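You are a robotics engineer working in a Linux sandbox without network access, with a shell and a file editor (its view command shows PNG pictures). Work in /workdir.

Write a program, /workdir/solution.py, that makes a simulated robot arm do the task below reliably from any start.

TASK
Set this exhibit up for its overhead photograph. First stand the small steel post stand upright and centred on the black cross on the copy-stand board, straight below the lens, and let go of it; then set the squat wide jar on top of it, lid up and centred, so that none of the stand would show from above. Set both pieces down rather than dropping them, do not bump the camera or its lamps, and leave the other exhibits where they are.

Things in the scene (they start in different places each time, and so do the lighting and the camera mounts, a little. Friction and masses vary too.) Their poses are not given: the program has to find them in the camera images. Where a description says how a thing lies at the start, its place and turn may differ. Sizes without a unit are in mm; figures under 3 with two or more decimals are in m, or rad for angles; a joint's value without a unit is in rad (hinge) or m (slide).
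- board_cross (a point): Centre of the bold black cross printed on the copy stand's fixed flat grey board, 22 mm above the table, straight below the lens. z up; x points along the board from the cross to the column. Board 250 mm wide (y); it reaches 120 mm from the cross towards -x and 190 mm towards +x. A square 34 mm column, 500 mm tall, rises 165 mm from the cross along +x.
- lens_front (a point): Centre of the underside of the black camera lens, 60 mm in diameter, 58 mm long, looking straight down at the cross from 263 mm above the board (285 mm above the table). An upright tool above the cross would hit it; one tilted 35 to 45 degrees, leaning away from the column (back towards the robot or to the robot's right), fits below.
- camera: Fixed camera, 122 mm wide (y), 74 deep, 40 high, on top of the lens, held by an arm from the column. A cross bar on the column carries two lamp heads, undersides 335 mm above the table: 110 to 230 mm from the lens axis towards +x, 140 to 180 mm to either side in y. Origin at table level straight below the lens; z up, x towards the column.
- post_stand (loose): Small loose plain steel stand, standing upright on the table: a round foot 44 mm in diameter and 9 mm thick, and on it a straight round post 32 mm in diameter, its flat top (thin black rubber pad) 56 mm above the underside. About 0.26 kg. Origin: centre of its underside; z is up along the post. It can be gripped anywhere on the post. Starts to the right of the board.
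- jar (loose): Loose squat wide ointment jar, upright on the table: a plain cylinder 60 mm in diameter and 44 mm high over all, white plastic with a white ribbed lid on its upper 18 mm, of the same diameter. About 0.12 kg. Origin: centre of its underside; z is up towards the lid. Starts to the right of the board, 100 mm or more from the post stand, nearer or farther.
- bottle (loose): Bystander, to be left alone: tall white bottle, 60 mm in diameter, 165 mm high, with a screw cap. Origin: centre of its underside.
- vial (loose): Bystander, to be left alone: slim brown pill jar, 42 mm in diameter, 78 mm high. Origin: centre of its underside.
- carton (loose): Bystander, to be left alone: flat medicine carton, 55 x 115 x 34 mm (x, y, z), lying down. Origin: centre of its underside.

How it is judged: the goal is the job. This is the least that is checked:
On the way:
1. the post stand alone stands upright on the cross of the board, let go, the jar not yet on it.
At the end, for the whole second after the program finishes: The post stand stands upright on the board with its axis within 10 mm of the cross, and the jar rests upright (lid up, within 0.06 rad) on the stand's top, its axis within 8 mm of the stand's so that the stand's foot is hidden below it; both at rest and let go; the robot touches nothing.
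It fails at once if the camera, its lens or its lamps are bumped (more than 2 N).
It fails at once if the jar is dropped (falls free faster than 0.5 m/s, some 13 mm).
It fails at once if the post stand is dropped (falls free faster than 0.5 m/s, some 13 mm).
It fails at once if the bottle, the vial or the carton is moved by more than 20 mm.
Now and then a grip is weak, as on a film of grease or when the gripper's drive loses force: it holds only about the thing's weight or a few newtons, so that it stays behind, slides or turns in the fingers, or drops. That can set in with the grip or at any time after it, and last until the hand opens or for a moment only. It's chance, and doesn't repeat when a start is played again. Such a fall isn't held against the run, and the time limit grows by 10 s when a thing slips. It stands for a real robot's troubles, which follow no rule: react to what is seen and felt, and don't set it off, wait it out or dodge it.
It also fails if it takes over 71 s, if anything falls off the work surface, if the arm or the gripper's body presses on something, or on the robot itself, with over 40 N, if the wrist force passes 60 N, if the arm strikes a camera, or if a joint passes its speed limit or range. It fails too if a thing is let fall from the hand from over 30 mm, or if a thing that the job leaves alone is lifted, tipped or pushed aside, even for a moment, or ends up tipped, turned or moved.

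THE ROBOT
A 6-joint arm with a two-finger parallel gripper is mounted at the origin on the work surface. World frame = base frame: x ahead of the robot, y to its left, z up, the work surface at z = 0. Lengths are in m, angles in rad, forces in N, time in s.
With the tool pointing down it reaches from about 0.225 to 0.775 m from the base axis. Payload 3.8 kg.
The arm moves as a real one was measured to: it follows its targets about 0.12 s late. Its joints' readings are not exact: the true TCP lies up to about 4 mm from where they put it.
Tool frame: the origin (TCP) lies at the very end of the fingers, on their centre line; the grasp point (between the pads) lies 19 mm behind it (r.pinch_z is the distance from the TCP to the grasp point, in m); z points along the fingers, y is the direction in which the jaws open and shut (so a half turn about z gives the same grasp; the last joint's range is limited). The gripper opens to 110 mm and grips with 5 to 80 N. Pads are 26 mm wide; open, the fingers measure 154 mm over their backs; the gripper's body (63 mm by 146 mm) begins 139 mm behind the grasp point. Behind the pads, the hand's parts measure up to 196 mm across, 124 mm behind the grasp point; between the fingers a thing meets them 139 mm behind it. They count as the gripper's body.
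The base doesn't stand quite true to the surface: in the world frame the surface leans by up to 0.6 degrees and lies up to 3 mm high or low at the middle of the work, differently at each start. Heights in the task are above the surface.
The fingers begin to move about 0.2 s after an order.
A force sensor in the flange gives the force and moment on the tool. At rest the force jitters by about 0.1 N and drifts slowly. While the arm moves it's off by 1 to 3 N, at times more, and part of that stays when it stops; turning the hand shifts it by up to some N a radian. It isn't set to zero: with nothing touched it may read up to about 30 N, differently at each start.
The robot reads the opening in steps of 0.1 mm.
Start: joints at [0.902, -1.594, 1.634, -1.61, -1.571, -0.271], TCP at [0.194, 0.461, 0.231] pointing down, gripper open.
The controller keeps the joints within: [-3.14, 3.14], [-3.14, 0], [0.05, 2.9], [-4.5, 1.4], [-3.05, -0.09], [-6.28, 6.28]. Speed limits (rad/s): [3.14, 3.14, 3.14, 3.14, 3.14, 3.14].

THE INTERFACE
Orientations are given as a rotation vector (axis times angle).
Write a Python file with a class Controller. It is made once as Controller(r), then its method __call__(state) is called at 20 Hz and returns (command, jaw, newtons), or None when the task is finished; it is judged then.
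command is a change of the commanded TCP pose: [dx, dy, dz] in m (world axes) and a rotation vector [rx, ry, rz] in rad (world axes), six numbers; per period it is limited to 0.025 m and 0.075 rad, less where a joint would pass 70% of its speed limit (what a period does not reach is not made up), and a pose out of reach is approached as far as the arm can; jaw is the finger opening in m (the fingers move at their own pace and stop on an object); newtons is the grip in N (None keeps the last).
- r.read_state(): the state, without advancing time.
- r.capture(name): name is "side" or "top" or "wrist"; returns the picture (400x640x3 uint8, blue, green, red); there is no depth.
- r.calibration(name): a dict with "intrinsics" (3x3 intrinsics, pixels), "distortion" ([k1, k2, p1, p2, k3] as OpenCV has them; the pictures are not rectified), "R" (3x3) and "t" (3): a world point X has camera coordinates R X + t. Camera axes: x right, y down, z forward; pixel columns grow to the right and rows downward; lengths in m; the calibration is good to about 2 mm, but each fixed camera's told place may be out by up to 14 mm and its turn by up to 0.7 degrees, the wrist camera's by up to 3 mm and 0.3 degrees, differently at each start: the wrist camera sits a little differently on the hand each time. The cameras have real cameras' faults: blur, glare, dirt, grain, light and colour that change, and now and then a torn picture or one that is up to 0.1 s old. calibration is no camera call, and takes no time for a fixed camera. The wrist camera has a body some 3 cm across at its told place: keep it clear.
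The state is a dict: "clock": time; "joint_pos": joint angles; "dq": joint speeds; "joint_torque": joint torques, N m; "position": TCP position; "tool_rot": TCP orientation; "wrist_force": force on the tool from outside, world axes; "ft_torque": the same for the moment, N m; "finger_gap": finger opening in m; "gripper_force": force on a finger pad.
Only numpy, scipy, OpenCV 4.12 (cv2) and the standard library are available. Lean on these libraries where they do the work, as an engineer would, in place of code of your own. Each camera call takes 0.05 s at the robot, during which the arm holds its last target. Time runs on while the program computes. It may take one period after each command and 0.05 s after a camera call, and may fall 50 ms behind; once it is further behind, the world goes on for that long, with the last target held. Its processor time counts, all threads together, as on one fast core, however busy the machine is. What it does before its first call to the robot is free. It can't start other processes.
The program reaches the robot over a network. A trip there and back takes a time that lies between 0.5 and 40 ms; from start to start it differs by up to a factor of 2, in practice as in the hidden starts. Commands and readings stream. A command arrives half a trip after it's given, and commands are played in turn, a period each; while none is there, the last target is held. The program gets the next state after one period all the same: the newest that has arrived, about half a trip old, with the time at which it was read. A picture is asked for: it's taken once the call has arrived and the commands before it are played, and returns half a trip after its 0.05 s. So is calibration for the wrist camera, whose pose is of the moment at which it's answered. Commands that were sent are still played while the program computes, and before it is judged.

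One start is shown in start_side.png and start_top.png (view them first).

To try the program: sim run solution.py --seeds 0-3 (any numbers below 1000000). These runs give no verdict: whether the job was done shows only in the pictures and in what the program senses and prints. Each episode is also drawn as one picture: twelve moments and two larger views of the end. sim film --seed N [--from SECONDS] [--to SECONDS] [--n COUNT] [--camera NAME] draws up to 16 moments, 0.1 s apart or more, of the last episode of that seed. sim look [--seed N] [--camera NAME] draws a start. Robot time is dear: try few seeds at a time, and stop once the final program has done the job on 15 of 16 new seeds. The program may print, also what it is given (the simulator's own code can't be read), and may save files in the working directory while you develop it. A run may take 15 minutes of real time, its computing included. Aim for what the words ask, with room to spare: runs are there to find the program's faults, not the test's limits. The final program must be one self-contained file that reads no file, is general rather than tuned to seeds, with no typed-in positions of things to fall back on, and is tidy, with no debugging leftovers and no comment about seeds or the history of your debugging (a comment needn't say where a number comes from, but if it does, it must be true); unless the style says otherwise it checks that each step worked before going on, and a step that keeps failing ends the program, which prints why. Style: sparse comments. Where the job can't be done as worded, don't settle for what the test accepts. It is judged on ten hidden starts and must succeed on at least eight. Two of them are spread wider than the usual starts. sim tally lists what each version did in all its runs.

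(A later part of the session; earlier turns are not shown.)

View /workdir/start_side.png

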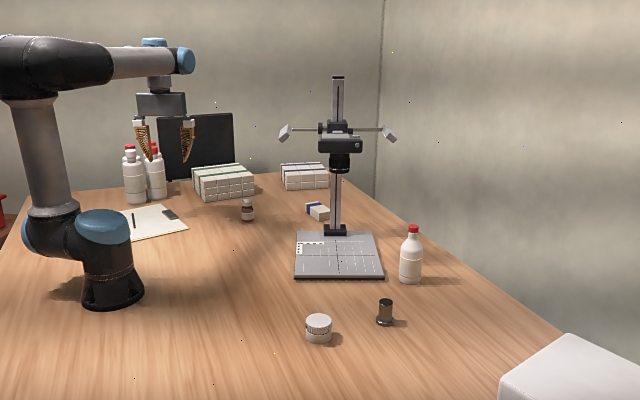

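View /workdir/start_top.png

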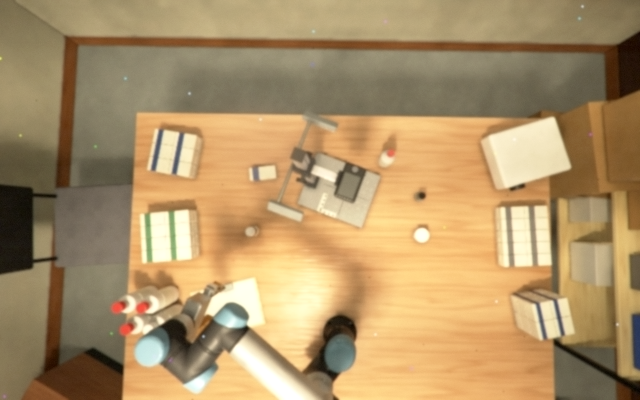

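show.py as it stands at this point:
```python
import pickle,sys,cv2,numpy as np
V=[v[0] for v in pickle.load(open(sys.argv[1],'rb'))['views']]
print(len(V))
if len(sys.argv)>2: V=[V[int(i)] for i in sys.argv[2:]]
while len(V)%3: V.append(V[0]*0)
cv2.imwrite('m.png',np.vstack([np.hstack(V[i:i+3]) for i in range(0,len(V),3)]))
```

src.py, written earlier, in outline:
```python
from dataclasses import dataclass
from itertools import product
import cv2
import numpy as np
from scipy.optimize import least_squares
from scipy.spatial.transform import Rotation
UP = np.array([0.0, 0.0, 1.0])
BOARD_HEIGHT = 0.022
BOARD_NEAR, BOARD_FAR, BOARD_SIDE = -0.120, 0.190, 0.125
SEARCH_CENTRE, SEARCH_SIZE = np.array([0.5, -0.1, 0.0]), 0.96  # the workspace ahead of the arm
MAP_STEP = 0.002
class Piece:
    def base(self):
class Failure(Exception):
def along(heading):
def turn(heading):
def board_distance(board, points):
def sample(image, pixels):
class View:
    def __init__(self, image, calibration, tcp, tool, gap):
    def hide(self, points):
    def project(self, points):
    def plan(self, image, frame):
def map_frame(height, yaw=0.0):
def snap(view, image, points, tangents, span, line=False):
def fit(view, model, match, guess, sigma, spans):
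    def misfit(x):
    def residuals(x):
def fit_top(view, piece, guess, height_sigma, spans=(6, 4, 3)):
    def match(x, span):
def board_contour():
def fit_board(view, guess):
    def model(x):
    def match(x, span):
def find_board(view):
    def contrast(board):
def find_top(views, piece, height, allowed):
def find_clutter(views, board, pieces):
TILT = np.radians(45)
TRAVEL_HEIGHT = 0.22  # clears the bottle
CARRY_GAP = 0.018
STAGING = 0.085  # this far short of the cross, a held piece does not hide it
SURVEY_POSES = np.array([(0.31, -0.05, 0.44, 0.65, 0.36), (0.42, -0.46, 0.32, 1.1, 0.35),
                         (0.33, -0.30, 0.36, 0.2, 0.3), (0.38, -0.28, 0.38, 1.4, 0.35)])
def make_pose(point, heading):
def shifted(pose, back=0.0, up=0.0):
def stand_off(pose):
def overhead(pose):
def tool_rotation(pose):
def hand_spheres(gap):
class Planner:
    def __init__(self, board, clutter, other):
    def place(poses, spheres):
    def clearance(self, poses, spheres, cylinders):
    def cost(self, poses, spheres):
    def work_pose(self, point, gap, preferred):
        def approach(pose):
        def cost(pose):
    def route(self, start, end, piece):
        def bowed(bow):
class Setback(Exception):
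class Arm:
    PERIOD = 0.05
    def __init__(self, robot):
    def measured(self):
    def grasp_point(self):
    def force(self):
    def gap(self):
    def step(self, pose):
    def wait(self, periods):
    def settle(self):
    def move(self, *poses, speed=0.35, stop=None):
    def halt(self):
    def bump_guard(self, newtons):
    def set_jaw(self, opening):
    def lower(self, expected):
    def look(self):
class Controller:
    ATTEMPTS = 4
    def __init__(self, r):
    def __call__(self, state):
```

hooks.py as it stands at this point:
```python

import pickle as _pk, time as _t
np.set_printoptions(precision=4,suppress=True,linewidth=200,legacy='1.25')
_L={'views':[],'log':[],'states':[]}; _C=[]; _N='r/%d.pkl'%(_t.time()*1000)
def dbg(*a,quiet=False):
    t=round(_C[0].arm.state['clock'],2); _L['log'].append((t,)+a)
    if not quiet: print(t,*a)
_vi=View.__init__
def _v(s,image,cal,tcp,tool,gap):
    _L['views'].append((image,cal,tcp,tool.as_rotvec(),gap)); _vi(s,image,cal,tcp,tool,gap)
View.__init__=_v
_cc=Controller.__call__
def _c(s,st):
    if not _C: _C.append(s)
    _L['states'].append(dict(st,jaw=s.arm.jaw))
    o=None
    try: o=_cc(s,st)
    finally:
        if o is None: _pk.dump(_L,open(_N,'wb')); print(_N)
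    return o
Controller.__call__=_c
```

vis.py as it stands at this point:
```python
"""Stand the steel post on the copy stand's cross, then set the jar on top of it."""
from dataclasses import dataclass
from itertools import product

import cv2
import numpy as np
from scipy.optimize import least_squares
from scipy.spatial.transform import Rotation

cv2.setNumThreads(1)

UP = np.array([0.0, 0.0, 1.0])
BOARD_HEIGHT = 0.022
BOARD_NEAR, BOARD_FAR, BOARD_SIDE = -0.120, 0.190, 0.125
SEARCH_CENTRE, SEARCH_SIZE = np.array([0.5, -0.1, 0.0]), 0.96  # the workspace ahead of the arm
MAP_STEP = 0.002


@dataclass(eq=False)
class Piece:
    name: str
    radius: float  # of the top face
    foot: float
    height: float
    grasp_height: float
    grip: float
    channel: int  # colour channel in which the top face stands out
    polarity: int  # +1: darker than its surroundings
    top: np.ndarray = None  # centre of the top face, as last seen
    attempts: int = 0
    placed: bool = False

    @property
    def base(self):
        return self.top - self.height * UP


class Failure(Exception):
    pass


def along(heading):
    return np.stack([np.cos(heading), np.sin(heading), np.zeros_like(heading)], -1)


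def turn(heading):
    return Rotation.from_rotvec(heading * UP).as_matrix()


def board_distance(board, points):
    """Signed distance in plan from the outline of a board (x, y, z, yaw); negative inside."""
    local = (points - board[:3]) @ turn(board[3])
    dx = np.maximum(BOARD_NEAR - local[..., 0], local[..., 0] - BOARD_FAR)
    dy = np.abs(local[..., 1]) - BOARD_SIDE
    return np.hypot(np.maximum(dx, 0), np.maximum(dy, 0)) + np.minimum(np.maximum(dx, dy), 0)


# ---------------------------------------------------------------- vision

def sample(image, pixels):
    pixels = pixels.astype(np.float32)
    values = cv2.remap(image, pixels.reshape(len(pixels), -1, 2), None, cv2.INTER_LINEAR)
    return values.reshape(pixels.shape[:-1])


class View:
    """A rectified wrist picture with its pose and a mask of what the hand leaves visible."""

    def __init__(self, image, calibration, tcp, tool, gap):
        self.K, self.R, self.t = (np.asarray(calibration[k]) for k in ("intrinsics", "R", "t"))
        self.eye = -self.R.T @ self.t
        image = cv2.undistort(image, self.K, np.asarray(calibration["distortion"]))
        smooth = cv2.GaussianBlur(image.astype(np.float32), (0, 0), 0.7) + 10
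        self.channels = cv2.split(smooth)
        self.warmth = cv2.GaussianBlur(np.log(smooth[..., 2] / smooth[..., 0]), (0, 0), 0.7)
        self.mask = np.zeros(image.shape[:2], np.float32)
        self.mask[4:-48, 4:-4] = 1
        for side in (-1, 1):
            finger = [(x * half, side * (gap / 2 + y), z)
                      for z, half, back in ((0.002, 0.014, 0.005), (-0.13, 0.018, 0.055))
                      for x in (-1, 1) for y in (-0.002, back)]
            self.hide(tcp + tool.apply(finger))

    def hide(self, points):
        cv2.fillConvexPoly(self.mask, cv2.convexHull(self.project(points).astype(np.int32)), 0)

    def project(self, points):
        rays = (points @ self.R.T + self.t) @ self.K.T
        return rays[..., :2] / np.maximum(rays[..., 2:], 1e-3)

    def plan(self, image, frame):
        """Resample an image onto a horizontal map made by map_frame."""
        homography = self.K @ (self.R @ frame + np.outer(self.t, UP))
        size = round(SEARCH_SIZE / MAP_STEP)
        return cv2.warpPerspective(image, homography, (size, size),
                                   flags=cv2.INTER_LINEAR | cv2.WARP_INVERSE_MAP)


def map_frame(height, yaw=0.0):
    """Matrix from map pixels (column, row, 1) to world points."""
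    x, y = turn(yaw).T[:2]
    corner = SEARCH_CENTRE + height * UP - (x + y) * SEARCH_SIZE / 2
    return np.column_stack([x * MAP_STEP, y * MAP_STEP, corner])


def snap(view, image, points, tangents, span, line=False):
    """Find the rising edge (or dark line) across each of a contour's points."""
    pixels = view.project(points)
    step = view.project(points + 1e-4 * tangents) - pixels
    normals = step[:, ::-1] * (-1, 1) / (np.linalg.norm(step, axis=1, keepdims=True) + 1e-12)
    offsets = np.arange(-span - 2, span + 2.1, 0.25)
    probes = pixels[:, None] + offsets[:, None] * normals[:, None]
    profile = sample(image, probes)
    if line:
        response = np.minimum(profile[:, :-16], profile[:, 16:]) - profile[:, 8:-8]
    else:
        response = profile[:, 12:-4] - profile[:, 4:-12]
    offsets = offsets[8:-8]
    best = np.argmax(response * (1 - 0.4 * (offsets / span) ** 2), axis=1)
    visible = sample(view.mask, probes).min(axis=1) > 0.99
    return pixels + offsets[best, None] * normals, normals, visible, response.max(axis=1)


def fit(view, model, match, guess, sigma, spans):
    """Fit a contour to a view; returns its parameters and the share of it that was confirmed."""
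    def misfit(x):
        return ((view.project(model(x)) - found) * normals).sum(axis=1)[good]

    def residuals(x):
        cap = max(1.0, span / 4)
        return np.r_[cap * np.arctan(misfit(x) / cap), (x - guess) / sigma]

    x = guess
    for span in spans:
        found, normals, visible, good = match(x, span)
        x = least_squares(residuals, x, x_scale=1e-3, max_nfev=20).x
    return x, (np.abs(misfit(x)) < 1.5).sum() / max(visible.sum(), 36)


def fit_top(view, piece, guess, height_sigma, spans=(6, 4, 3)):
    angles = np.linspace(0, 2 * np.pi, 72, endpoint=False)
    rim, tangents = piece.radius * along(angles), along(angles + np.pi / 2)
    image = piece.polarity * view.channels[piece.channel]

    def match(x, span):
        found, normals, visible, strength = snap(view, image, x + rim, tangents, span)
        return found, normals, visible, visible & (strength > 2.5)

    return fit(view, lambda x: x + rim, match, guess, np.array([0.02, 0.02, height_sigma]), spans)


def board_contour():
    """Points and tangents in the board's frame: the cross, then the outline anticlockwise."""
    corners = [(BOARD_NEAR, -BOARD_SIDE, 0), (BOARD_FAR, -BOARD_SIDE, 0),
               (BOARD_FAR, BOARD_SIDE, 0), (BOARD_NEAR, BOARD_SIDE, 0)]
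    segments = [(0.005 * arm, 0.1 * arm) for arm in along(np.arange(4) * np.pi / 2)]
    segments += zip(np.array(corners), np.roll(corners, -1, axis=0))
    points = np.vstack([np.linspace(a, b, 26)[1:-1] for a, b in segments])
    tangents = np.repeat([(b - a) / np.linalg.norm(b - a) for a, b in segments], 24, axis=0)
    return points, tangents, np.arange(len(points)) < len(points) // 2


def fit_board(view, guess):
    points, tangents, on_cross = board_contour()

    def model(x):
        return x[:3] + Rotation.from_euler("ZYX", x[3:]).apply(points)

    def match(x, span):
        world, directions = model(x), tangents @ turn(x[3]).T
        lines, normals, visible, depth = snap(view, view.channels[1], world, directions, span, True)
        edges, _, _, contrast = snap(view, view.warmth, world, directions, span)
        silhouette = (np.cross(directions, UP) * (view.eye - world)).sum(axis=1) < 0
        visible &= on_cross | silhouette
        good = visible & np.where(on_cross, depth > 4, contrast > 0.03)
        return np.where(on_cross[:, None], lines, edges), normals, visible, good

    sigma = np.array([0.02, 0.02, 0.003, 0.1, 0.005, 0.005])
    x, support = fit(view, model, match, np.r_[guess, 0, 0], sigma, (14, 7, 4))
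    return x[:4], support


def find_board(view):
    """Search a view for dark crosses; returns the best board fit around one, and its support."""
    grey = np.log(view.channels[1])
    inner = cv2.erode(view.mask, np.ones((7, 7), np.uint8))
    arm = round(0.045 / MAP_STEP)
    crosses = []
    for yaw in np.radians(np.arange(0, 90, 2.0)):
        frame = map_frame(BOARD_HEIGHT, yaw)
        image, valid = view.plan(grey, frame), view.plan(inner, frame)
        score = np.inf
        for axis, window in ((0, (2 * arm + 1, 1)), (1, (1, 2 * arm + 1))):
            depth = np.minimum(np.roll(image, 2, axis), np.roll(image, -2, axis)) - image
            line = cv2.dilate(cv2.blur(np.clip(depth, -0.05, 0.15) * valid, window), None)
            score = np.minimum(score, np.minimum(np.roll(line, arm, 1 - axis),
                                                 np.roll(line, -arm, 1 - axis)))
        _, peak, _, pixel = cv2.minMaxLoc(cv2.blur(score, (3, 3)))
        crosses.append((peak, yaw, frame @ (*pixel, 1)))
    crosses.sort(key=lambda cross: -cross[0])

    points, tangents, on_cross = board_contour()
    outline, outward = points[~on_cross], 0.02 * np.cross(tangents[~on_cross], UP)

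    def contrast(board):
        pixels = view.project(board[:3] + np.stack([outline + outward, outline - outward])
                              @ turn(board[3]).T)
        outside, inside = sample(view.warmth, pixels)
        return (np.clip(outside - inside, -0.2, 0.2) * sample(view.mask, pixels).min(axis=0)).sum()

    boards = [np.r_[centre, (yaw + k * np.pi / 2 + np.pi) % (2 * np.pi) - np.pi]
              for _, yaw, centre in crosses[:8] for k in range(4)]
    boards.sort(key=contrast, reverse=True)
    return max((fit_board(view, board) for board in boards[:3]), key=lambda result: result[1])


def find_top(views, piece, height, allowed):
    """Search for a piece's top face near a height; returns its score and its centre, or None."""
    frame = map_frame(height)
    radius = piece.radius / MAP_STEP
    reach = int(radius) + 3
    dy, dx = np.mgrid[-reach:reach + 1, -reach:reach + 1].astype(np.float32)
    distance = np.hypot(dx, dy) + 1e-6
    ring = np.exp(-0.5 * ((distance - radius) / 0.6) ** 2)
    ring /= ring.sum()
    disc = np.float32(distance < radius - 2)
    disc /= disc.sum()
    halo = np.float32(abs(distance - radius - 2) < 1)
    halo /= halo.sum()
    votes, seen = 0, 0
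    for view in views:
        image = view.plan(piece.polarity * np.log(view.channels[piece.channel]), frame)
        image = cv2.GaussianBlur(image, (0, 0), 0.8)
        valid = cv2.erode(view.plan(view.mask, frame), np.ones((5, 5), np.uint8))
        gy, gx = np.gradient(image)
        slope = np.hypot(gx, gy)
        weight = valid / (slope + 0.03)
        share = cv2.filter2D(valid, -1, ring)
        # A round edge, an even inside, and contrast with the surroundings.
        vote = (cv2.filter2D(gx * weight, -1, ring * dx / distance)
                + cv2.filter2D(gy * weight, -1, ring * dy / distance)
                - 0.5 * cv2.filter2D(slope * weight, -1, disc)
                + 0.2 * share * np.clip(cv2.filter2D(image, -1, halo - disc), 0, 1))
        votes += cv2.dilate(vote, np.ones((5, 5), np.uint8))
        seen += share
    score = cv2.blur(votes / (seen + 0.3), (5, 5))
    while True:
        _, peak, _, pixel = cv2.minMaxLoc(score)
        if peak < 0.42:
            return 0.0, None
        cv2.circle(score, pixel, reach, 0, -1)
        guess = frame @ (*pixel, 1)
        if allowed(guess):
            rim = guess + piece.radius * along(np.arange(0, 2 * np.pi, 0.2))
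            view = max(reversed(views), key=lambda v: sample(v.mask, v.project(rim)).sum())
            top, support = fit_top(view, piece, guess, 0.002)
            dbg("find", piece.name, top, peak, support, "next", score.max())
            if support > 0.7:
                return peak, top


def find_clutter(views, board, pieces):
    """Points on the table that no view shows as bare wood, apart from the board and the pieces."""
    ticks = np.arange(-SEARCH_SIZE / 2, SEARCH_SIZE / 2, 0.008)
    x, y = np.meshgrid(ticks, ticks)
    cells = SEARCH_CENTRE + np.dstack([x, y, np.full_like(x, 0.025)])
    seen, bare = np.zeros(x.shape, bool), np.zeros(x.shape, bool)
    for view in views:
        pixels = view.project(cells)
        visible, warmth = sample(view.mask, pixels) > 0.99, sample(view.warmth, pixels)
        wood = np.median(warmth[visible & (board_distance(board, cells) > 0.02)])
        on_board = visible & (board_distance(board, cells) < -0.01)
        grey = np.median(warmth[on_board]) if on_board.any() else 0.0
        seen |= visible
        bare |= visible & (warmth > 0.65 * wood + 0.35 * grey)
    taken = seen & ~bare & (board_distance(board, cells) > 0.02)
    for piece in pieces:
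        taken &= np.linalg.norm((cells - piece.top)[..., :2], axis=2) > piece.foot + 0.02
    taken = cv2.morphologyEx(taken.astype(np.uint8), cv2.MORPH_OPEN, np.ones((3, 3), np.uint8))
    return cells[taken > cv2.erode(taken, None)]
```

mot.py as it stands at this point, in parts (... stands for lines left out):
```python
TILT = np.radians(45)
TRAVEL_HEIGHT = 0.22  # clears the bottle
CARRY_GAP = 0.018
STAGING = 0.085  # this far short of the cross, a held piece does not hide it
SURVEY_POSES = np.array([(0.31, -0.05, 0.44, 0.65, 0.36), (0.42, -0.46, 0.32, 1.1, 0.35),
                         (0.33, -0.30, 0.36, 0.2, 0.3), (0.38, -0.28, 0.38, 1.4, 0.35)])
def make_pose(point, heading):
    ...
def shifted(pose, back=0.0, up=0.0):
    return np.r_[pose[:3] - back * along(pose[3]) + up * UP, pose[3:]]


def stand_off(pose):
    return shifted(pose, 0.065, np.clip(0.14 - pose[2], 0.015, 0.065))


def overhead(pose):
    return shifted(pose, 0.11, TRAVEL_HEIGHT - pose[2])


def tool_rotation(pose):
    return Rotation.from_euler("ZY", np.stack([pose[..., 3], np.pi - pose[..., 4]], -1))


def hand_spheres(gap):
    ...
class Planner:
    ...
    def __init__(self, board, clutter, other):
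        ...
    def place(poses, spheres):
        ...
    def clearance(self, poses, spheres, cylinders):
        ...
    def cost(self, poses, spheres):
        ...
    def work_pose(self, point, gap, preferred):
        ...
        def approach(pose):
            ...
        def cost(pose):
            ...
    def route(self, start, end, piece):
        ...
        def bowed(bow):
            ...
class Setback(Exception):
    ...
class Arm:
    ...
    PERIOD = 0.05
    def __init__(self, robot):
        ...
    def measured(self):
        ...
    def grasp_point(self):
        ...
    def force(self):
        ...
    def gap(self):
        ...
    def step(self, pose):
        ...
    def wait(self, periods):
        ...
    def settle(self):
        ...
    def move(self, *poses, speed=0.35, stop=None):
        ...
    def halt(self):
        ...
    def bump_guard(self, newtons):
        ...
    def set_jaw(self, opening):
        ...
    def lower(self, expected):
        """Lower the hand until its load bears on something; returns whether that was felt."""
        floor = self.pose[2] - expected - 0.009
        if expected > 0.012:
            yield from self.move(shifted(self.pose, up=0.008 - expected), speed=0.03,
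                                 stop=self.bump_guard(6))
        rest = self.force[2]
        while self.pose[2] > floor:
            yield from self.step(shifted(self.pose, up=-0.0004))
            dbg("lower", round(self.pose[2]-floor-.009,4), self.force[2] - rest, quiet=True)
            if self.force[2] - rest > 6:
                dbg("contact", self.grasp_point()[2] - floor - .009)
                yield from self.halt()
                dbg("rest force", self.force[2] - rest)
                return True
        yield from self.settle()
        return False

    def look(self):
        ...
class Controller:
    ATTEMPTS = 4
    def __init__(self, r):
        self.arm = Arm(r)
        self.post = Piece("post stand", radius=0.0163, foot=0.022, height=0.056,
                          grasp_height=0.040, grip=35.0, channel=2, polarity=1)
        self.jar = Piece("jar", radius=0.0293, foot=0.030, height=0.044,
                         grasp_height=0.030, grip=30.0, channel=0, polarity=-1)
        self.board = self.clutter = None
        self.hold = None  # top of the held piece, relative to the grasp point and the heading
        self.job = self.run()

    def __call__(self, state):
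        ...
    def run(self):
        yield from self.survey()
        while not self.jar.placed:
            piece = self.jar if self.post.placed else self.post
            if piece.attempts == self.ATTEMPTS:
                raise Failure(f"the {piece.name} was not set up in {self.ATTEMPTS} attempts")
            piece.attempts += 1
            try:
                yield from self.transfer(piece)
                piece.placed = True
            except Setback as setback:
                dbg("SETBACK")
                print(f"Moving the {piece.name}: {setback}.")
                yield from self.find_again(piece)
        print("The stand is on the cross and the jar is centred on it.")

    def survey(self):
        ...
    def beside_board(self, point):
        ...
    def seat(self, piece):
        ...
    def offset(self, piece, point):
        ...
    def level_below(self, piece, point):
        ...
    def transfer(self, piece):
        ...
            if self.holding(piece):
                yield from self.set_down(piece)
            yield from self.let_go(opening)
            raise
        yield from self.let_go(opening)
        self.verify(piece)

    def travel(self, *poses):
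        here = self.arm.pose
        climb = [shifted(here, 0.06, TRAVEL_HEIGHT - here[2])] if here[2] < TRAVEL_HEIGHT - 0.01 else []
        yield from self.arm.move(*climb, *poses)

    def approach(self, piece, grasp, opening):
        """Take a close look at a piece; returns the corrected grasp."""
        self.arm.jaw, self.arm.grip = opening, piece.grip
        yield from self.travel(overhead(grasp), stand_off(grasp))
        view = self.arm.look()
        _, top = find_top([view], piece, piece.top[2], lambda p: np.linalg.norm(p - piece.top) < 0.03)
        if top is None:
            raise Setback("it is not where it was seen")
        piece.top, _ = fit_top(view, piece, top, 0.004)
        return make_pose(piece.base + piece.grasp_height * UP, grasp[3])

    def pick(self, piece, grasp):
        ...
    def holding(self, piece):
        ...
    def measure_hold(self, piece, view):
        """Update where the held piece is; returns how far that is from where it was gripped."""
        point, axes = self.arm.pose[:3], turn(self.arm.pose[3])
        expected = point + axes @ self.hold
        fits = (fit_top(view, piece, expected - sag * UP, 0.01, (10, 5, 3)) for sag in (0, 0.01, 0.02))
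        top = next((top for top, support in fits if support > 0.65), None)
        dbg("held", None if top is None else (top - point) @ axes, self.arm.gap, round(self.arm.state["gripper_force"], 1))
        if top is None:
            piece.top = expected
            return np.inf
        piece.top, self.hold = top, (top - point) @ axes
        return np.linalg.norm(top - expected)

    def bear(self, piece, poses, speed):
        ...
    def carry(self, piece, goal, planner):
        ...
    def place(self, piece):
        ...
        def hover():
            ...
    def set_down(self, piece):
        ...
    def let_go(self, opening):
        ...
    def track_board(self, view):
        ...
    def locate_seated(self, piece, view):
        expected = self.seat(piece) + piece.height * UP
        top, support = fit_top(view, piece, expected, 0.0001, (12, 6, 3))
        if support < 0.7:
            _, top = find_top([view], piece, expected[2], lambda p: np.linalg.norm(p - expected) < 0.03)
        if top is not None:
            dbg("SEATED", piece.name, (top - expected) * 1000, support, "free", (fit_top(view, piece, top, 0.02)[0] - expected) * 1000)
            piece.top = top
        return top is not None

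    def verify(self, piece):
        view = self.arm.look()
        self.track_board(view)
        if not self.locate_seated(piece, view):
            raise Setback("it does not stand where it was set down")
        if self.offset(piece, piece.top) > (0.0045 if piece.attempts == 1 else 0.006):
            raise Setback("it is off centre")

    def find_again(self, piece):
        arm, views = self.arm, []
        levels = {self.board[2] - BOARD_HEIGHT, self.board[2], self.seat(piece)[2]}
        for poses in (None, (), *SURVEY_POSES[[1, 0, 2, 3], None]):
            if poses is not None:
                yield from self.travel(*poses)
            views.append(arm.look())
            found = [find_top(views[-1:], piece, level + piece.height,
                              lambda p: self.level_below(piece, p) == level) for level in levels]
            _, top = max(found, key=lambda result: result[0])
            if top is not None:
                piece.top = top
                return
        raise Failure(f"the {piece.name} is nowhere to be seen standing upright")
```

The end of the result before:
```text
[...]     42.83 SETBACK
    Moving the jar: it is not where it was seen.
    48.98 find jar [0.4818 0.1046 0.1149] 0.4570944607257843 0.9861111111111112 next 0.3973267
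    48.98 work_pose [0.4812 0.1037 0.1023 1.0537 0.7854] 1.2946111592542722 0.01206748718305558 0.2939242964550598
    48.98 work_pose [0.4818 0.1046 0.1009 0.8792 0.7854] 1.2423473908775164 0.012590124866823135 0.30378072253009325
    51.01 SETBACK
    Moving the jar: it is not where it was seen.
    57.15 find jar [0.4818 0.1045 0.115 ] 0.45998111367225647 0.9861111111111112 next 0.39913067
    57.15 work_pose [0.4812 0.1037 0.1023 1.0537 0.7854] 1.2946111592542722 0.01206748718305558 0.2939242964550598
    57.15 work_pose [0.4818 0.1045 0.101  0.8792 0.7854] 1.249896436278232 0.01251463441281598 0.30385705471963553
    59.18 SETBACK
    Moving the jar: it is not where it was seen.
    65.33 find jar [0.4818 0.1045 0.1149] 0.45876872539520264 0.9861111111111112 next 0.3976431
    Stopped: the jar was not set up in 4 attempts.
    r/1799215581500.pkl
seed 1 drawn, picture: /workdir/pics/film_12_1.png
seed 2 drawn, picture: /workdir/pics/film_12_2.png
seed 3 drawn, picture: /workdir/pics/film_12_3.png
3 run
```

```bash
cd /workdir; sed -i "s|_N='r/%d.pkl'%(_t.time()\*1000)|_N=None|; s|if o is None: _pk.dump|if o is None: _N='r/%d_%d.pkl'%(_t.time()%1e5,abs(_L['states'][0]['wrist_force'][0])*100); _pk.dump|" hooks.py; python3 show.py r/1799215581500.pkl 0 1 6 8 9 13 15 16 17
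```

View /workdir/m.png

```text
35
```

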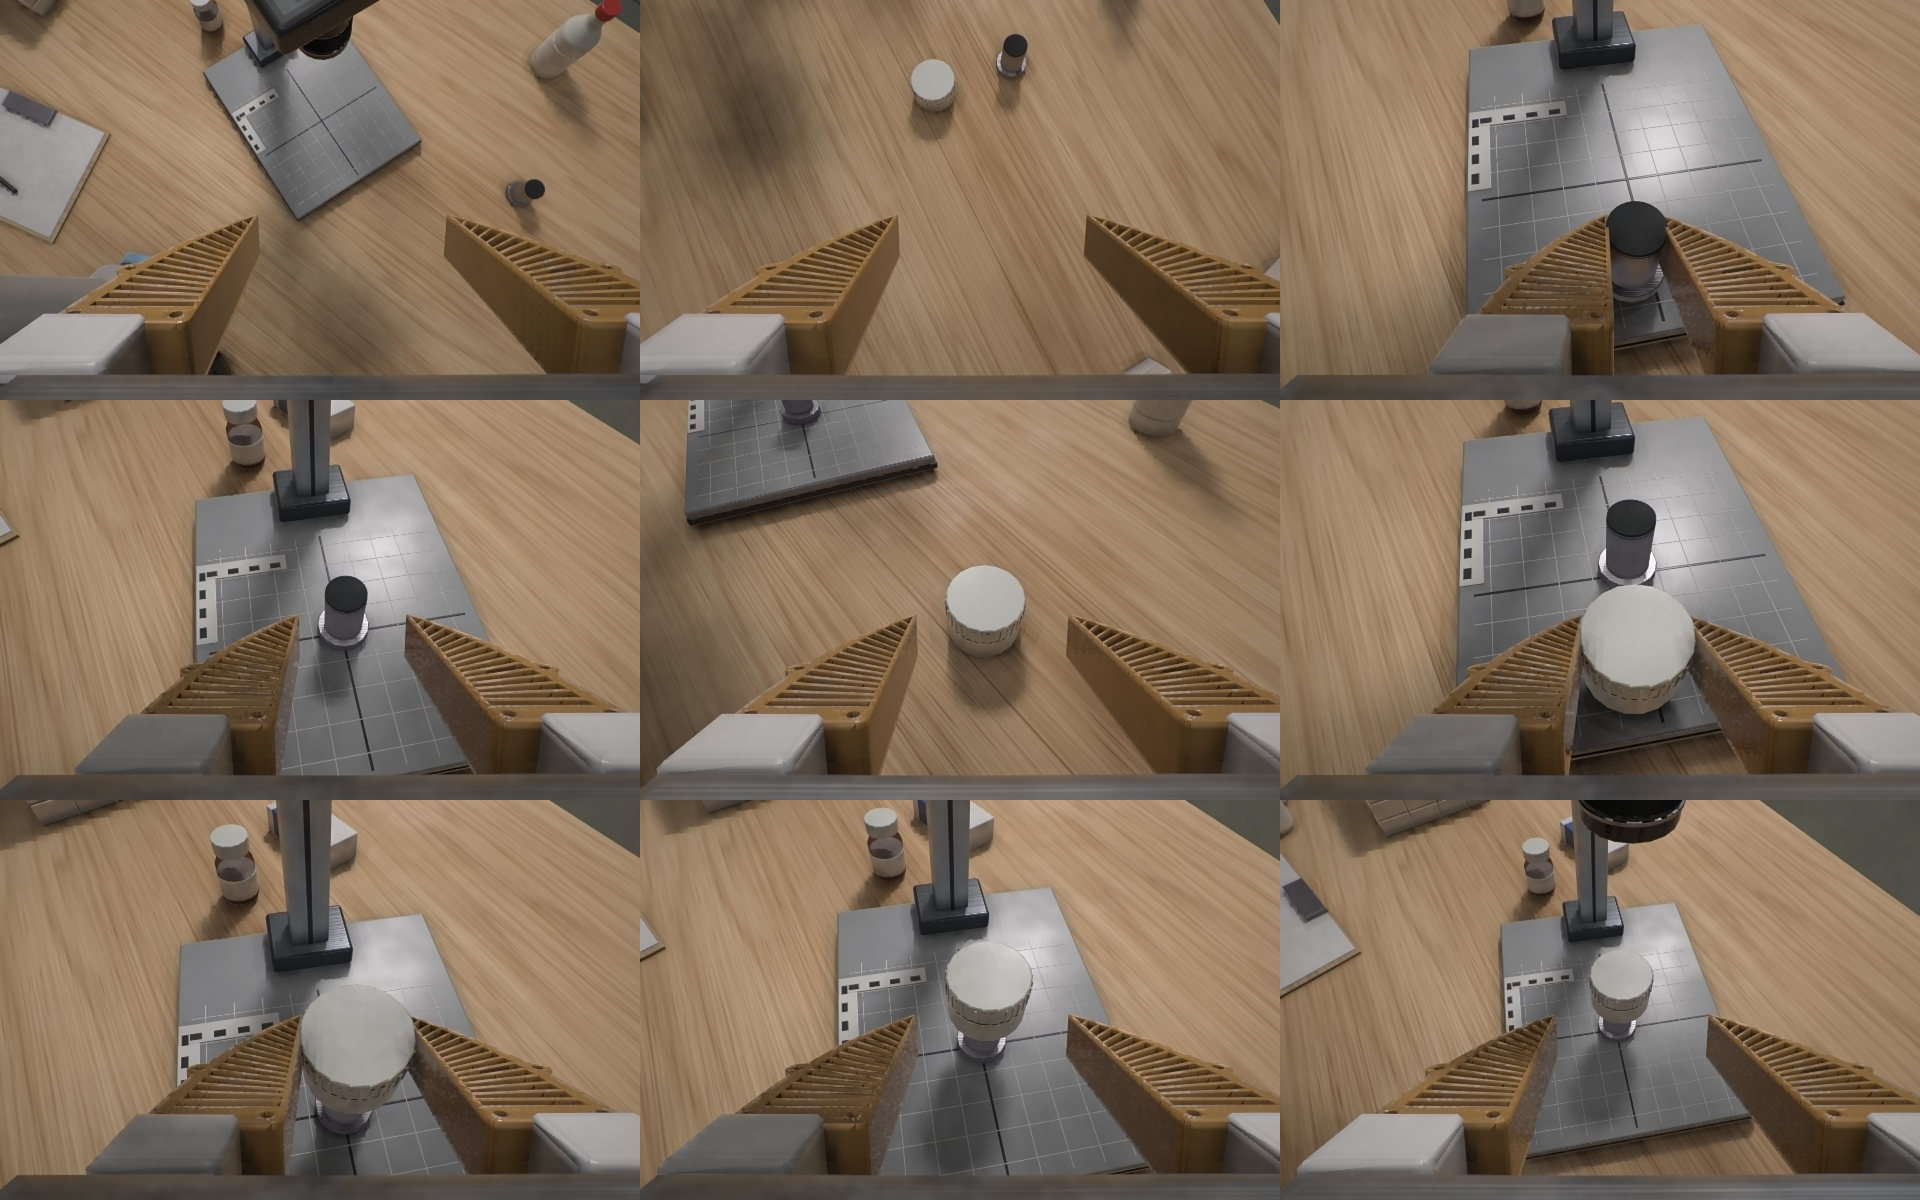

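```bash
cd /workdir; cat > off.py <<'E'
import src,pickle,glob,time
from src import *
src.dbg=print
np.set_printoptions(precision=4,suppress=True,linewidth=200,legacy='1.25')
def load(f):
    L=pickle.load(open(f,'rb'))
    return [View(v[0],v[1],v[2],Rotation.from_rotvec(v[3]),v[4]) for v in L['views']],L
E
cat > t2.py <<'E'
from off import *
from scipy.signal import find_peaks
for f,ids in (('r/1799215581500.pkl',(6,8)),('r/1799215042028.pkl',(9,13))):
    V,L=load(f); b0=[l for l in L['log'] if l[1]=='board'][0][2]
    for i in ids:
        v=V[i]; b,s=fit_board(v,b0); print(b,s)
        t=np.arange(-.14,.21,.0002)
        for ax in (0,1):
            X,Y=np.meshgrid(t,np.linspace(.03,.07,40)*(1 if ax else -1))
            P=np.dstack([Y,X,0*X] if ax else [X,Y,0*X]); px=v.project(b[:3]+P@turn(b[3]).T)
            g=sample(v.channels[1],px).mean(0); w=np.abs(np.gradient(cv2.GaussianBlur(sample(v.warmth,px),(0,0),2).mean(0)))
            print(' ',ax,t[find_peaks(g,prominence=4)[0]]*1000,'dark',t[find_peaks(-g,prominence=18)[0]]*1000,'edge',t[find_peaks(w,prominence=w.max()*.6)[0]]*1000)
    print([(l[2],round(l[3],1)) for l in L['log'] if l[1]=='lower'])
E
python3 t2.py
```

```text
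[0.4779 0.101  0.0163 1.2283] 0.85625
  0 [-122.6 -115.8 -105.8  -99.6  -95.4  -91.   -86.2  -81.8  -77.2  -72.6  -67.8   -3.4   22.2   32.2   54.    83.4  172.4] dark [-93.  -88.6 -84.2 -79.6  -0.4 163. ] edge [-91.8 -89.6 -87.6 -85.2 -82.8 -80.4]
  1 [-53.2 -37.6 -23.2   2.8  25.   50.4  75.6 101.  113.8 123.  179. ] dark [  0.   58.  118.2 126.2] edge [125.2]
[0.4768 0.1006 0.0166 1.2285] 0.768595041322314
  0 [-129.6 -100.8  -75.8   -3.2   22.8   48.    56.    86.   104.   168.6] dark [-122.8   -0.4  158. ] edge [-122.]
  1 [-53.4 -47.8  10.4  25.   50.2  75.4 100.6 113.  122.6 185. ] dark [-124.6   -0.2   58.2  118.2  126.2] edge [125.2]
[(0.0076, -0.1), (0.0072, 0.2), (0.0068, 0.2), (0.0064, 0.6), (0.006, 0.6), (0.0056, 0.2), (0.0052, -0.1), (0.0048, 0.4), (0.0044, -0.0), (0.004, 4.5), (0.0036, 8.3), (0.0076, 0.4), (0.0072, 0.6), (0.0068, 0.1), (0.0064, 0.2), (0.006, 0.3), (0.0056, 0.3), (0.0052, 0.1), (0.0048, 0.4), (0.0044, -0.3), (0.004, 0.2), (0.0036, 0.6), (0.0032, -0.1), (0.0028, 0.4), (0.0024, -0.2), (0.002, -0.3), (0.0016, -0.2), (0.0012, -0.5), (0.0008, -0.2), (0.0004, -0.3), (0.0, -0.3), (-0.0004, 0.3), (-0.0008, -0.4), (-0.0012, 1.4), (-0.0016, 8.1)]
[0.4866 0.1047 0.0253 1.0082] 0.9454545454545454
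  0 [-103.8   -9.2    0.6] dark [-3.4] edge [-127.4]
  1 [192.6] dark [] edge [194.2]
[0.484  0.1033 0.0213 1.0032] 0.65
  0 [-125.6 -101.2  -61.8  -50.4  -35.4  -25.4   -3.4   24.8   50.4   75.2  100.4] dark [-128.4 -124.    -0.6  149.8] edge [-139.4 -126.2 -123.4]
  1 [-100.8  -76.   -50.8  -29.4   24.8   50.2   75.8  101.2  109.2  123.8] dark [-98.4 -72.8 -11.6 105.4 118.4 127.8] edge [-124.4  125.8]
[(0.0076, -0.6), (0.0072, -0.3), (0.0068, -0.6), (0.0064, -0.4), (0.006, -0.4), (0.0056, -0.5), (0.0052, -0.7), (0.0048, 2.2), (0.0044, 6.4), (0.0076, 0.2), (0.0072, 0.5), (0.0068, 0.7), (0.0064, 0.5), (0.006, 0.4), (0.0056, 0.6), (0.0052, 1.0), (0.0048, 0.5), (0.0044, 1.0), (0.004, 1.0), (0.0036, -0.1), (0.0032, 0.8), (0.0028, 0.8), (0.0024, 1.2), (0.002, 0.6), (0.0016, 0.8), (0.0012, 1.2), (0.0008, 1.2), (0.0004, 1.5), (0.0, 1.5), (-0.0004, 1.8), (-0.0008, 1.5), (-0.0012, 6.5)]
```

```bash
cd /workdir; rm vis.py mot.py; python3 - <<'E'
s=open('src.py').read()
def rep(a,b):
    global s
    assert s.count(a)==1,a
    s=s.replace(a,b)
rep("BOARD_NEAR, BOARD_FAR, BOARD_SIDE = -0.120, 0.190, 0.125","BOARD_NEAR, BOARD_FAR, BOARD_SIDE = -0.119, 0.189, 0.124  # the outline as it shows from above")
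rep("radius=0.0163","radius=0.0164"); rep("radius=0.0293","radius=0.029")
rep("radius: float  # of the top face","radius: float  # of the top face, as it shows in pictures")
rep('''        return found, normals, visible, visible & (strength > 2.5)
''','''        # A highlight on the board can reverse the contrast, or wash the edge out.
        reverse, _, _, reverse_strength = snap(view, -image, x + rim, tangents, span)
        found = np.where((reverse_strength > 2 * strength)[:, None], reverse, found)
        sharp = np.maximum(strength, reverse_strength) > 2.5
        visible &= sharp | (sample(view.channels[piece.channel], found) < 255)
        return found, normals, visible, visible & sharp
''')
rep('''        # A round edge, an even inside, and contrast with the surroundings.
        vote = (cv2.filter2D(gx * weight, -1, ring * dx / distance)
                + cv2.filter2D(gy * weight, -1, ring * dy / distance)
                - 0.5''','''        edge = (cv2.filter2D(gx * weight, -1, ring * dx / distance)
                + cv2.filter2D(gy * weight, -1, ring * dy / distance))
        if piece.polarity < 0:
            doubled, radial = 2 * np.arctan2(gy, gx), 2 * np.arctan2(dy, dx)
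            unsigned = sum(cv2.filter2D(slope * weight * f(doubled), -1, ring * f(radial))
                           for f in (np.cos, np.sin))
            edge = np.maximum(edge, unsigned)
        # A round edge, an even inside, and contrast with the surroundings.
        vote = (edge - 0.5''')
rep("def find_top(views, piece, height, allowed):","def find_top(views, piece, height, allowed, least=0.42):")
rep("peak < 0.42","peak < least")
rep('''def find_clutter''','''def find_near(view, piece, expected):
    return find_top([view], piece, expected[2], lambda p: np.linalg.norm(p - expected) < 0.03, 0.3)[1]


def find_clutter''')
rep("_, top = find_top([view], piece, piece.top[2], lambda p: np.linalg.norm(p - piece.top) < 0.03)","top = find_near(view, piece, piece.top)")
rep("_, top = find_top([view], piece, expected[2], lambda p: np.linalg.norm(p - expected) < 0.03)","top = find_near(view, piece, expected)")
rep("for top, support in fits if support > 0.65","for top, support in fits if support > 0.6")
rep('''        if expected > 0.012:
            yield from self.move(shifted(self.pose, up=0.008 - expected), speed=0.03,''','''        if expected > 0.022:
            yield from self.move(shifted(self.pose, up=0.01 - expected), speed=0.025,''')
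rep('''                yield from self.transfer(piece)
                piece.placed = True
''','''                yield from self.transfer(piece)
''')
rep('''                yield from self.find_again(piece)
''','''                yield from self.find_again(piece)
            piece.placed = self.centred(piece)
''')
rep("while not self.jar.placed:","while not (self.post.placed and self.jar.placed):")
rep('''        if self.offset(piece, piece.top) > (0.0045 if piece.attempts == 1 else 0.006):
            raise Setback("it is off centre")
''','''
    def centred(self, piece):
        return self.offset(piece, piece.top) < (0.0045 if piece.attempts == 1 else 0.0055)
''')
s=s[:s.index("    def find_again")]+'''    def find_again(self, piece):
        def plausible(level):
            return lambda p: self.level_below(piece, p) == level and np.linalg.norm(p - last) < 0.3

        last = self.arm.pose[:3]
        levels = {self.board[2] - BOARD_HEIGHT, self.board[2], self.seat(piece)[2]}
        self.arm.jaw = max(self.arm.jaw, 0.088)
        for pose in (None, overhead(self.arm.pose), *SURVEY_POSES[[1, 0, 2]]):
            if pose is not None:
                yield from self.arm.move(pose)
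            view = self.arm.look()
            _, top = max((find_top([view], piece, level + piece.height, plausible(level))
                          for level in levels), key=lambda result: result[0])
            if top is not None:
                piece.top = top
                return
        raise Failure(f"the {piece.name} is nowhere to be seen standing upright")
'''
rep("        self.arm.jaw = max(self.arm.jaw, 0.088)\n","")
rep("overhead(self.arm.pose), *SURVEY","withdrawn(self.arm.pose), *SURVEY")
rep('''def overhead(pose):
    return shifted(pose, 0.11, TRAVEL_HEIGHT - pose[2])
''','''def withdrawn(pose):
    return shifted(pose, 0.05, TRAVEL_HEIGHT - pose[2]) if pose[2] < TRAVEL_HEIGHT - 0.01 else pose


def overhead(pose):
    return withdrawn(stand_off(pose))
''')
a=s.index("    def travel(");b=s.index("    def approach(self, piece")
s=s[:a]+s[b:]
rep("yield from self.travel(overhead(grasp), stand_off(grasp))","yield from self.arm.move(withdrawn(self.arm.pose), overhead(grasp), stand_off(grasp))")
open('src.py','w').write(s)
E
cat > t3.py <<'E'
from off import *
V,L=load('r/1799215581500.pkl')
jar=Piece('jar',.029,.03,.044,.03,30,0,-1)
print(fit_top(V[15],jar,np.array([.4817,.1046,.135]),.01,(10,5,3)))
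for i in (16,17,20): print(fit_top(V[i],jar,np.array([.481,.104,.118]),.0001,(12,6,3)),find_top([V[i]],jar,.118,lambda p:True))
E
python3 t3.py; cat src.py hooks.py > dev.py; sim run dev.py --seeds 8-11 > o.txt; grep -v "held \[\|rest force" o.txt
```

```text
(array([0.4805, 0.1028, 0.1365]), 0.9767441860465116)
find jar [0.4816 0.1041 0.1162] 0.4235698878765106 0.9583333333333334 next 0.36992353
(array([0.4811, 0.1031, 0.118 ]), 0.9166666666666666) (0.4235698878765106, array([0.4816, 0.1041, 0.1162]))
find jar [0.481  0.1031 0.1183] 0.4496171474456787 0.9027777777777778 next 0.43720117
(array([0.4811, 0.1033, 0.118 ]), 0.9166666666666666) (0.4496171474456787, array([0.481 , 0.1031, 0.1183]))
(array([0.481 , 0.1027, 0.118 ]), 0.8472222222222222) (0.0, None)
seed 8: ran (38.09 s, 0.83 s of it while the program computed)
  peaks (forces smoothed over 0.04 s; joint_speed as a share of its limit): {'wrist_N': 8.39, 'joint_speed': 0.57}
  printed:
    2.54 board [0.5529 0.1322 0.0196 1.3031] 1.0
    4.92 find post stand [ 0.4402 -0.4104  0.0528] 0.6802346110343933 1.0 next 0.4009398
    4.92 find jar [ 0.5004 -0.1712  0.0435] 0.6478932499885559 0.9583333333333334 next 0.29343715
    4.92 work_pose [0.5529 0.1322 0.0596 1.1286 0.7854] 0.001359877559829914 0.04675095747556173 0.22219921596985107
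    4.92 work_pose [ 0.4402 -0.4104  0.0368  0.954   0.7854] 0.0013598775598298806 0.18766858962966257 0.316524422454385
    6.94 find post stand [ 0.4415 -0.4092  0.0537] 0.7120043039321899 1.0 next 0.24357668
    14.52 board [0.5515 0.1333 0.0207 1.3052] 0.8404907975460123
    18.59 contact -0.0014702984273949529
    20.94 board [0.5507 0.1333 0.0206 1.3068] 0.7520661157024794
    20.94 SEATED post stand [ 1.0872 -0.5889 -0.0087] 1.0 free [ 1.8473  0.7023 -2.3267]
    20.94 work_pose [0.5518 0.1327 0.1066 1.1322 0.7854] 1.0371787954685763 0.014641810820912537 0.2262198846234517
    20.94 work_pose [ 0.5004 -0.1712  0.0295  0.9577  0.7854] 0.0013598775598298806 0.25052600026588406 0.19223483977946124
    23.31 find jar [ 0.4962 -0.171   0.0444] 0.5684602856636047 0.9444444444444444 next 0.30219114
    29.52 board [0.5512 0.1336 0.0205 1.3039] 0.6770186335403726
    29.52 SEATED post stand [ 1.4666 -0.906  -0.0074] 0.9583333333333334 free [ 1.9494 -0.0586 -0.9715]
    34.27 contact 0.0019793435999844126
    36.52 board [0.5504 0.1332 0.0209 1.3079] 0.6850393700787402
    36.52 SEATED jar [2.3808 1.1    0.006 ] 1.0 free [2.2542 0.8856 0.3128]
    The stand is on the cross and the jar is centred on it.
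    r/16562_43.pkl
seed 9: ran (35.83 s, 0.81 s of it while the program computed)
  peaks (forces smoothed over 0.04 s; joint_speed as a share of its limit): {'wrist_N': 10.55, 'joint_speed': 0.57}
  printed:
    2.54 board [ 0.6629 -0.0207  0.0238  1.3026] 1.0
    4.91 find post stand [ 0.5435 -0.3396  0.0572] 0.6660813093185425 1.0 next 0.31170934
    4.91 find jar [ 0.5161 -0.1708  0.0462] 0.6835916042327881 1.0 next 0.39765808
    4.91 work_pose [ 0.6629 -0.0207  0.0638  1.1281  0.7854] 0.001359877559829914 0.046750957475561704 0.06708990783282351
    4.91 work_pose [ 0.5435 -0.3396  0.0412  0.9535  0.7854] 0.0013598775598298806 0.10215807948013271 0.2448648134927082
    6.96 find post stand [ 0.5422 -0.34    0.0581] 0.7110477685928345 1.0 next 0.28676757
    13.29 board [ 0.6649 -0.0182  0.0221  1.3045] 0.8571428571428571
    17.43 contact -0.0019621435406034764
    19.77 board [ 0.6643 -0.0182  0.022   1.3067] 0.743801652892562
    19.77 SEATED post stand [ 0.8747 -0.6222 -0.006 ] 0.9861111111111112 free [ 1.7545  0.7742 -2.4804]
    19.77 work_pose [ 0.6651 -0.0188  0.108   1.1322  0.7854] 1.0271603251245005 0.014741995524353298 0.0696422812162226
    19.77 work_pose [ 0.5161 -0.1708  0.0322  0.9576  0.7854] 0.0013598775598298806 0.16863688912150962 0.13691876199344713
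    21.88 find jar [ 0.513  -0.1709  0.0449] 0.7272389531135559 1.0 next 0.27526066
    26.87 board [ 0.6648 -0.0181  0.022   1.3041] 0.6645962732919255
    26.87 SEATED post stand [ 1.0719 -0.9321 -0.0049] 0.9722222222222222 free [ 1.4627 -0.2535 -0.7983]
    32.11 contact -0.0013270600300098103
    34.31 board [ 0.664  -0.0181  0.0224  1.3065] 0.6666666666666666
    34.31 SEATED jar [ 1.4027 -0.6311 -0.0082] 0.9583333333333334 free [ 1.629  -0.289  -0.5778]
    The stand is on the cross and the jar is centred on it.
    r/16559_817.pkl
seed 10: ran (51.28 s, 1.23 s of it while the program computed)
  peaks (forces smoothed over 0.04 s; joint_speed as a share of its limit): {'wrist_N': 9.28, 'joint_speed': 0.57}
  printed:
    2.54 board [0.6851 0.0858 0.0186 1.0488] 1.0
    4.94 find post stand [ 0.5631 -0.3351  0.0518] 0.6877698302268982 1.0 next 0.30513558
    4.94 find jar [ 0.3936 -0.363   0.0429] 0.650314211845398 0.971830985915493 next 0.34920552
    4.94 work_pose [0.6851 0.0858 0.0586 0.8742 0.7854] 0.0013598775598298806 0.04675095747556165 0.1171607019313615
    4.94 work_pose [ 0.5631 -0.3351  0.0358  0.6997  0.7854] 0.0013598775598298806 0.056920545091225794 0.21386461977097845
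    7.19 find post stand [ 0.5647 -0.3327  0.0519] 0.7523161172866821 1.0 next 0.31338826
    14.14 board [0.6851 0.087  0.0206 1.0546] 0.85625
    18.06 contact 0.00047541976243179775
    20.41 board [0.6845 0.0869 0.0208 1.0574] 0.75
    20.41 SEATED post stand [ 0.9923  0.0968 -0.0068] 0.9861111111111112 free [ 2.2687  1.3392 -2.6378]
    20.41 work_pose [0.6854 0.087  0.1068 0.8828 0.7854] 1.082742473770728 0.01418617403789102 0.12227801028450919
    20.41 work_pose [ 0.3936 -0.363   0.0289  0.7083  0.7854] 0.0013598775598298806 0.4840338003061577 0.3631145100127773
    23.44 find jar [ 0.3954 -0.3623  0.0424] 0.6495822072029114 0.9861111111111112 next 0.23307367
    32.86 contact -0.0007812546709865652
    35.21 SETBACK
    Moving the jar: it slid in the fingers.
    35.21 find jar [ 0.5758 -0.0644  0.0432] 0.7607156038284302 0.9861111111111112 next 0.31115848
    35.21 work_pose [0.6854 0.087  0.1068 0.8828 0.7854] 1.082742473770728 0.01418617403789102 0.12227801028450919
    35.21 work_pose [ 0.5758 -0.0644  0.0292  0.7083  0.7854] 0.0013598775598298806 0.14006962777187765 0.14151990500472267
    37.25 find jar [ 0.5761 -0.064   0.0428] 0.7549816370010376 1.0 next 0.3469998
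    42.24 board [0.6849 0.0872 0.0204 1.0534] 0.6708074534161491
    42.24 SEATED post stand [ 1.4811 -0.2846 -0.0043] 0.9722222222222222 free [ 2.0595  0.3399 -0.8865]
    47.49 contact -0.0011969622880082572
    49.69 board [0.684  0.0868 0.0211 1.0589] 0.6929133858267716
    49.69 SEATED jar [ 0.469  -0.1205 -0.0042] 1.0 free [ 0.6858  0.0774 -0.3605]
    The stand is on the cross and the jar is centred on it.
    r/16574_552.pkl
seed 11: ran (46.95 s, 1.07 s of it while the program computed)
  peaks (forces smoothed over 0.04 s; joint_speed as a share of its limit): {'wrist_N': 12.33, 'joint_speed': 0.57}
  printed:
    2.54 board [0.4362 0.121  0.0189 1.002 ] 0.8614457831325302
    4.95 find post stand [ 0.529  -0.3358  0.0515] 0.6083423495292664 1.0 next 0.47051734
    4.95 find jar [ 0.64   -0.2305  0.0418] 0.6590392589569092 0.9649122807017544 next 0.48169327
    4.95 work_pose [0.4362 0.121  0.0589 1.002  0.7854] 0.05100000000000001 0.046750957475561704 0.18584820429606147
    4.95 work_pose [ 0.529  -0.3358  0.0355  0.8275  0.7854] 0.0013598775598298806 0.10447624956270525 0.18350517921556242
    7.09 find post stand [ 0.5285 -0.3334  0.0505] 0.6013774871826172 1.0 next 0.32047206
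    12.98 SETBACK
    Moving the post stand: it slipped out of the fingers.
    12.98 find post stand [ 0.5099 -0.3546  0.0499] 0.603101909160614 1.0 next 0.44947177
    12.98 work_pose [0.4362 0.121  0.0589 1.002  0.7854] 0.05100000000000001 0.046750957475561704 0.18584820429606147
    12.98 work_pose [ 0.5099 -0.3546  0.0339  0.8275  0.7854] 0.0013598775598298806 0.13084381695612196 0.21028885668279665
    14.66 find post stand [ 0.5109 -0.3547  0.0499] 0.5935978889465332 1.0 next 0.25765318
    21.96 board [0.4376 0.1237 0.0143 1.0022] 0.8333333333333334
    26.17 contact -0.0006704001663172237
    28.57 board [0.4367 0.1235 0.0144 1.0019] 0.7355371900826446
    28.57 SEATED post stand [ 0.9849 -0.816  -0.0077] 1.0 free [ 2.1461  0.6056 -2.7525]
    28.57 work_pose [0.4377 0.1227 0.1004 1.0019 0.7854] 1.0815607999921397 0.014694392000078604 0.183857012472768
    28.57 work_pose [ 0.64   -0.2305  0.0278  0.8274  0.7854] 0.0013598775598298806 0.32746281842187347 0.03071096366618936
    31.2 find jar [ 0.6379 -0.2261  0.0403] 0.6164286136627197 1.0 next 0.32528004
    38.22 board [0.4376 0.1239 0.0143 1.0009] 0.6459627329192547
    38.22 SEATED post stand [ 0.853  -1.3408 -0.0047] 0.9861111111111112 free [ 1.4512 -0.5367 -1.031 ]
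    43.11 contact -3.819987983737748e-05
    45.36 board [0.4367 0.1238 0.0144 1.0033] 0.6825396825396826
    45.36 SEATED jar [2.7741 1.0509 0.0151] 0.9861111111111112 free [2.2607 0.3701 1.1464]
    The stand is on the cross and the jar is centred on it.
    r/16572_1242.pkl
seed 8 drawn, picture: /workdir/pics/film_16_8.png
seed 9 drawn, picture: /workdir/pics/film_16_9.png
seed 10 drawn, picture: /workdir/pics/film_16_10.png
seed 11 drawn, picture: /workdir/pics/film_16_11.png
4 run
```

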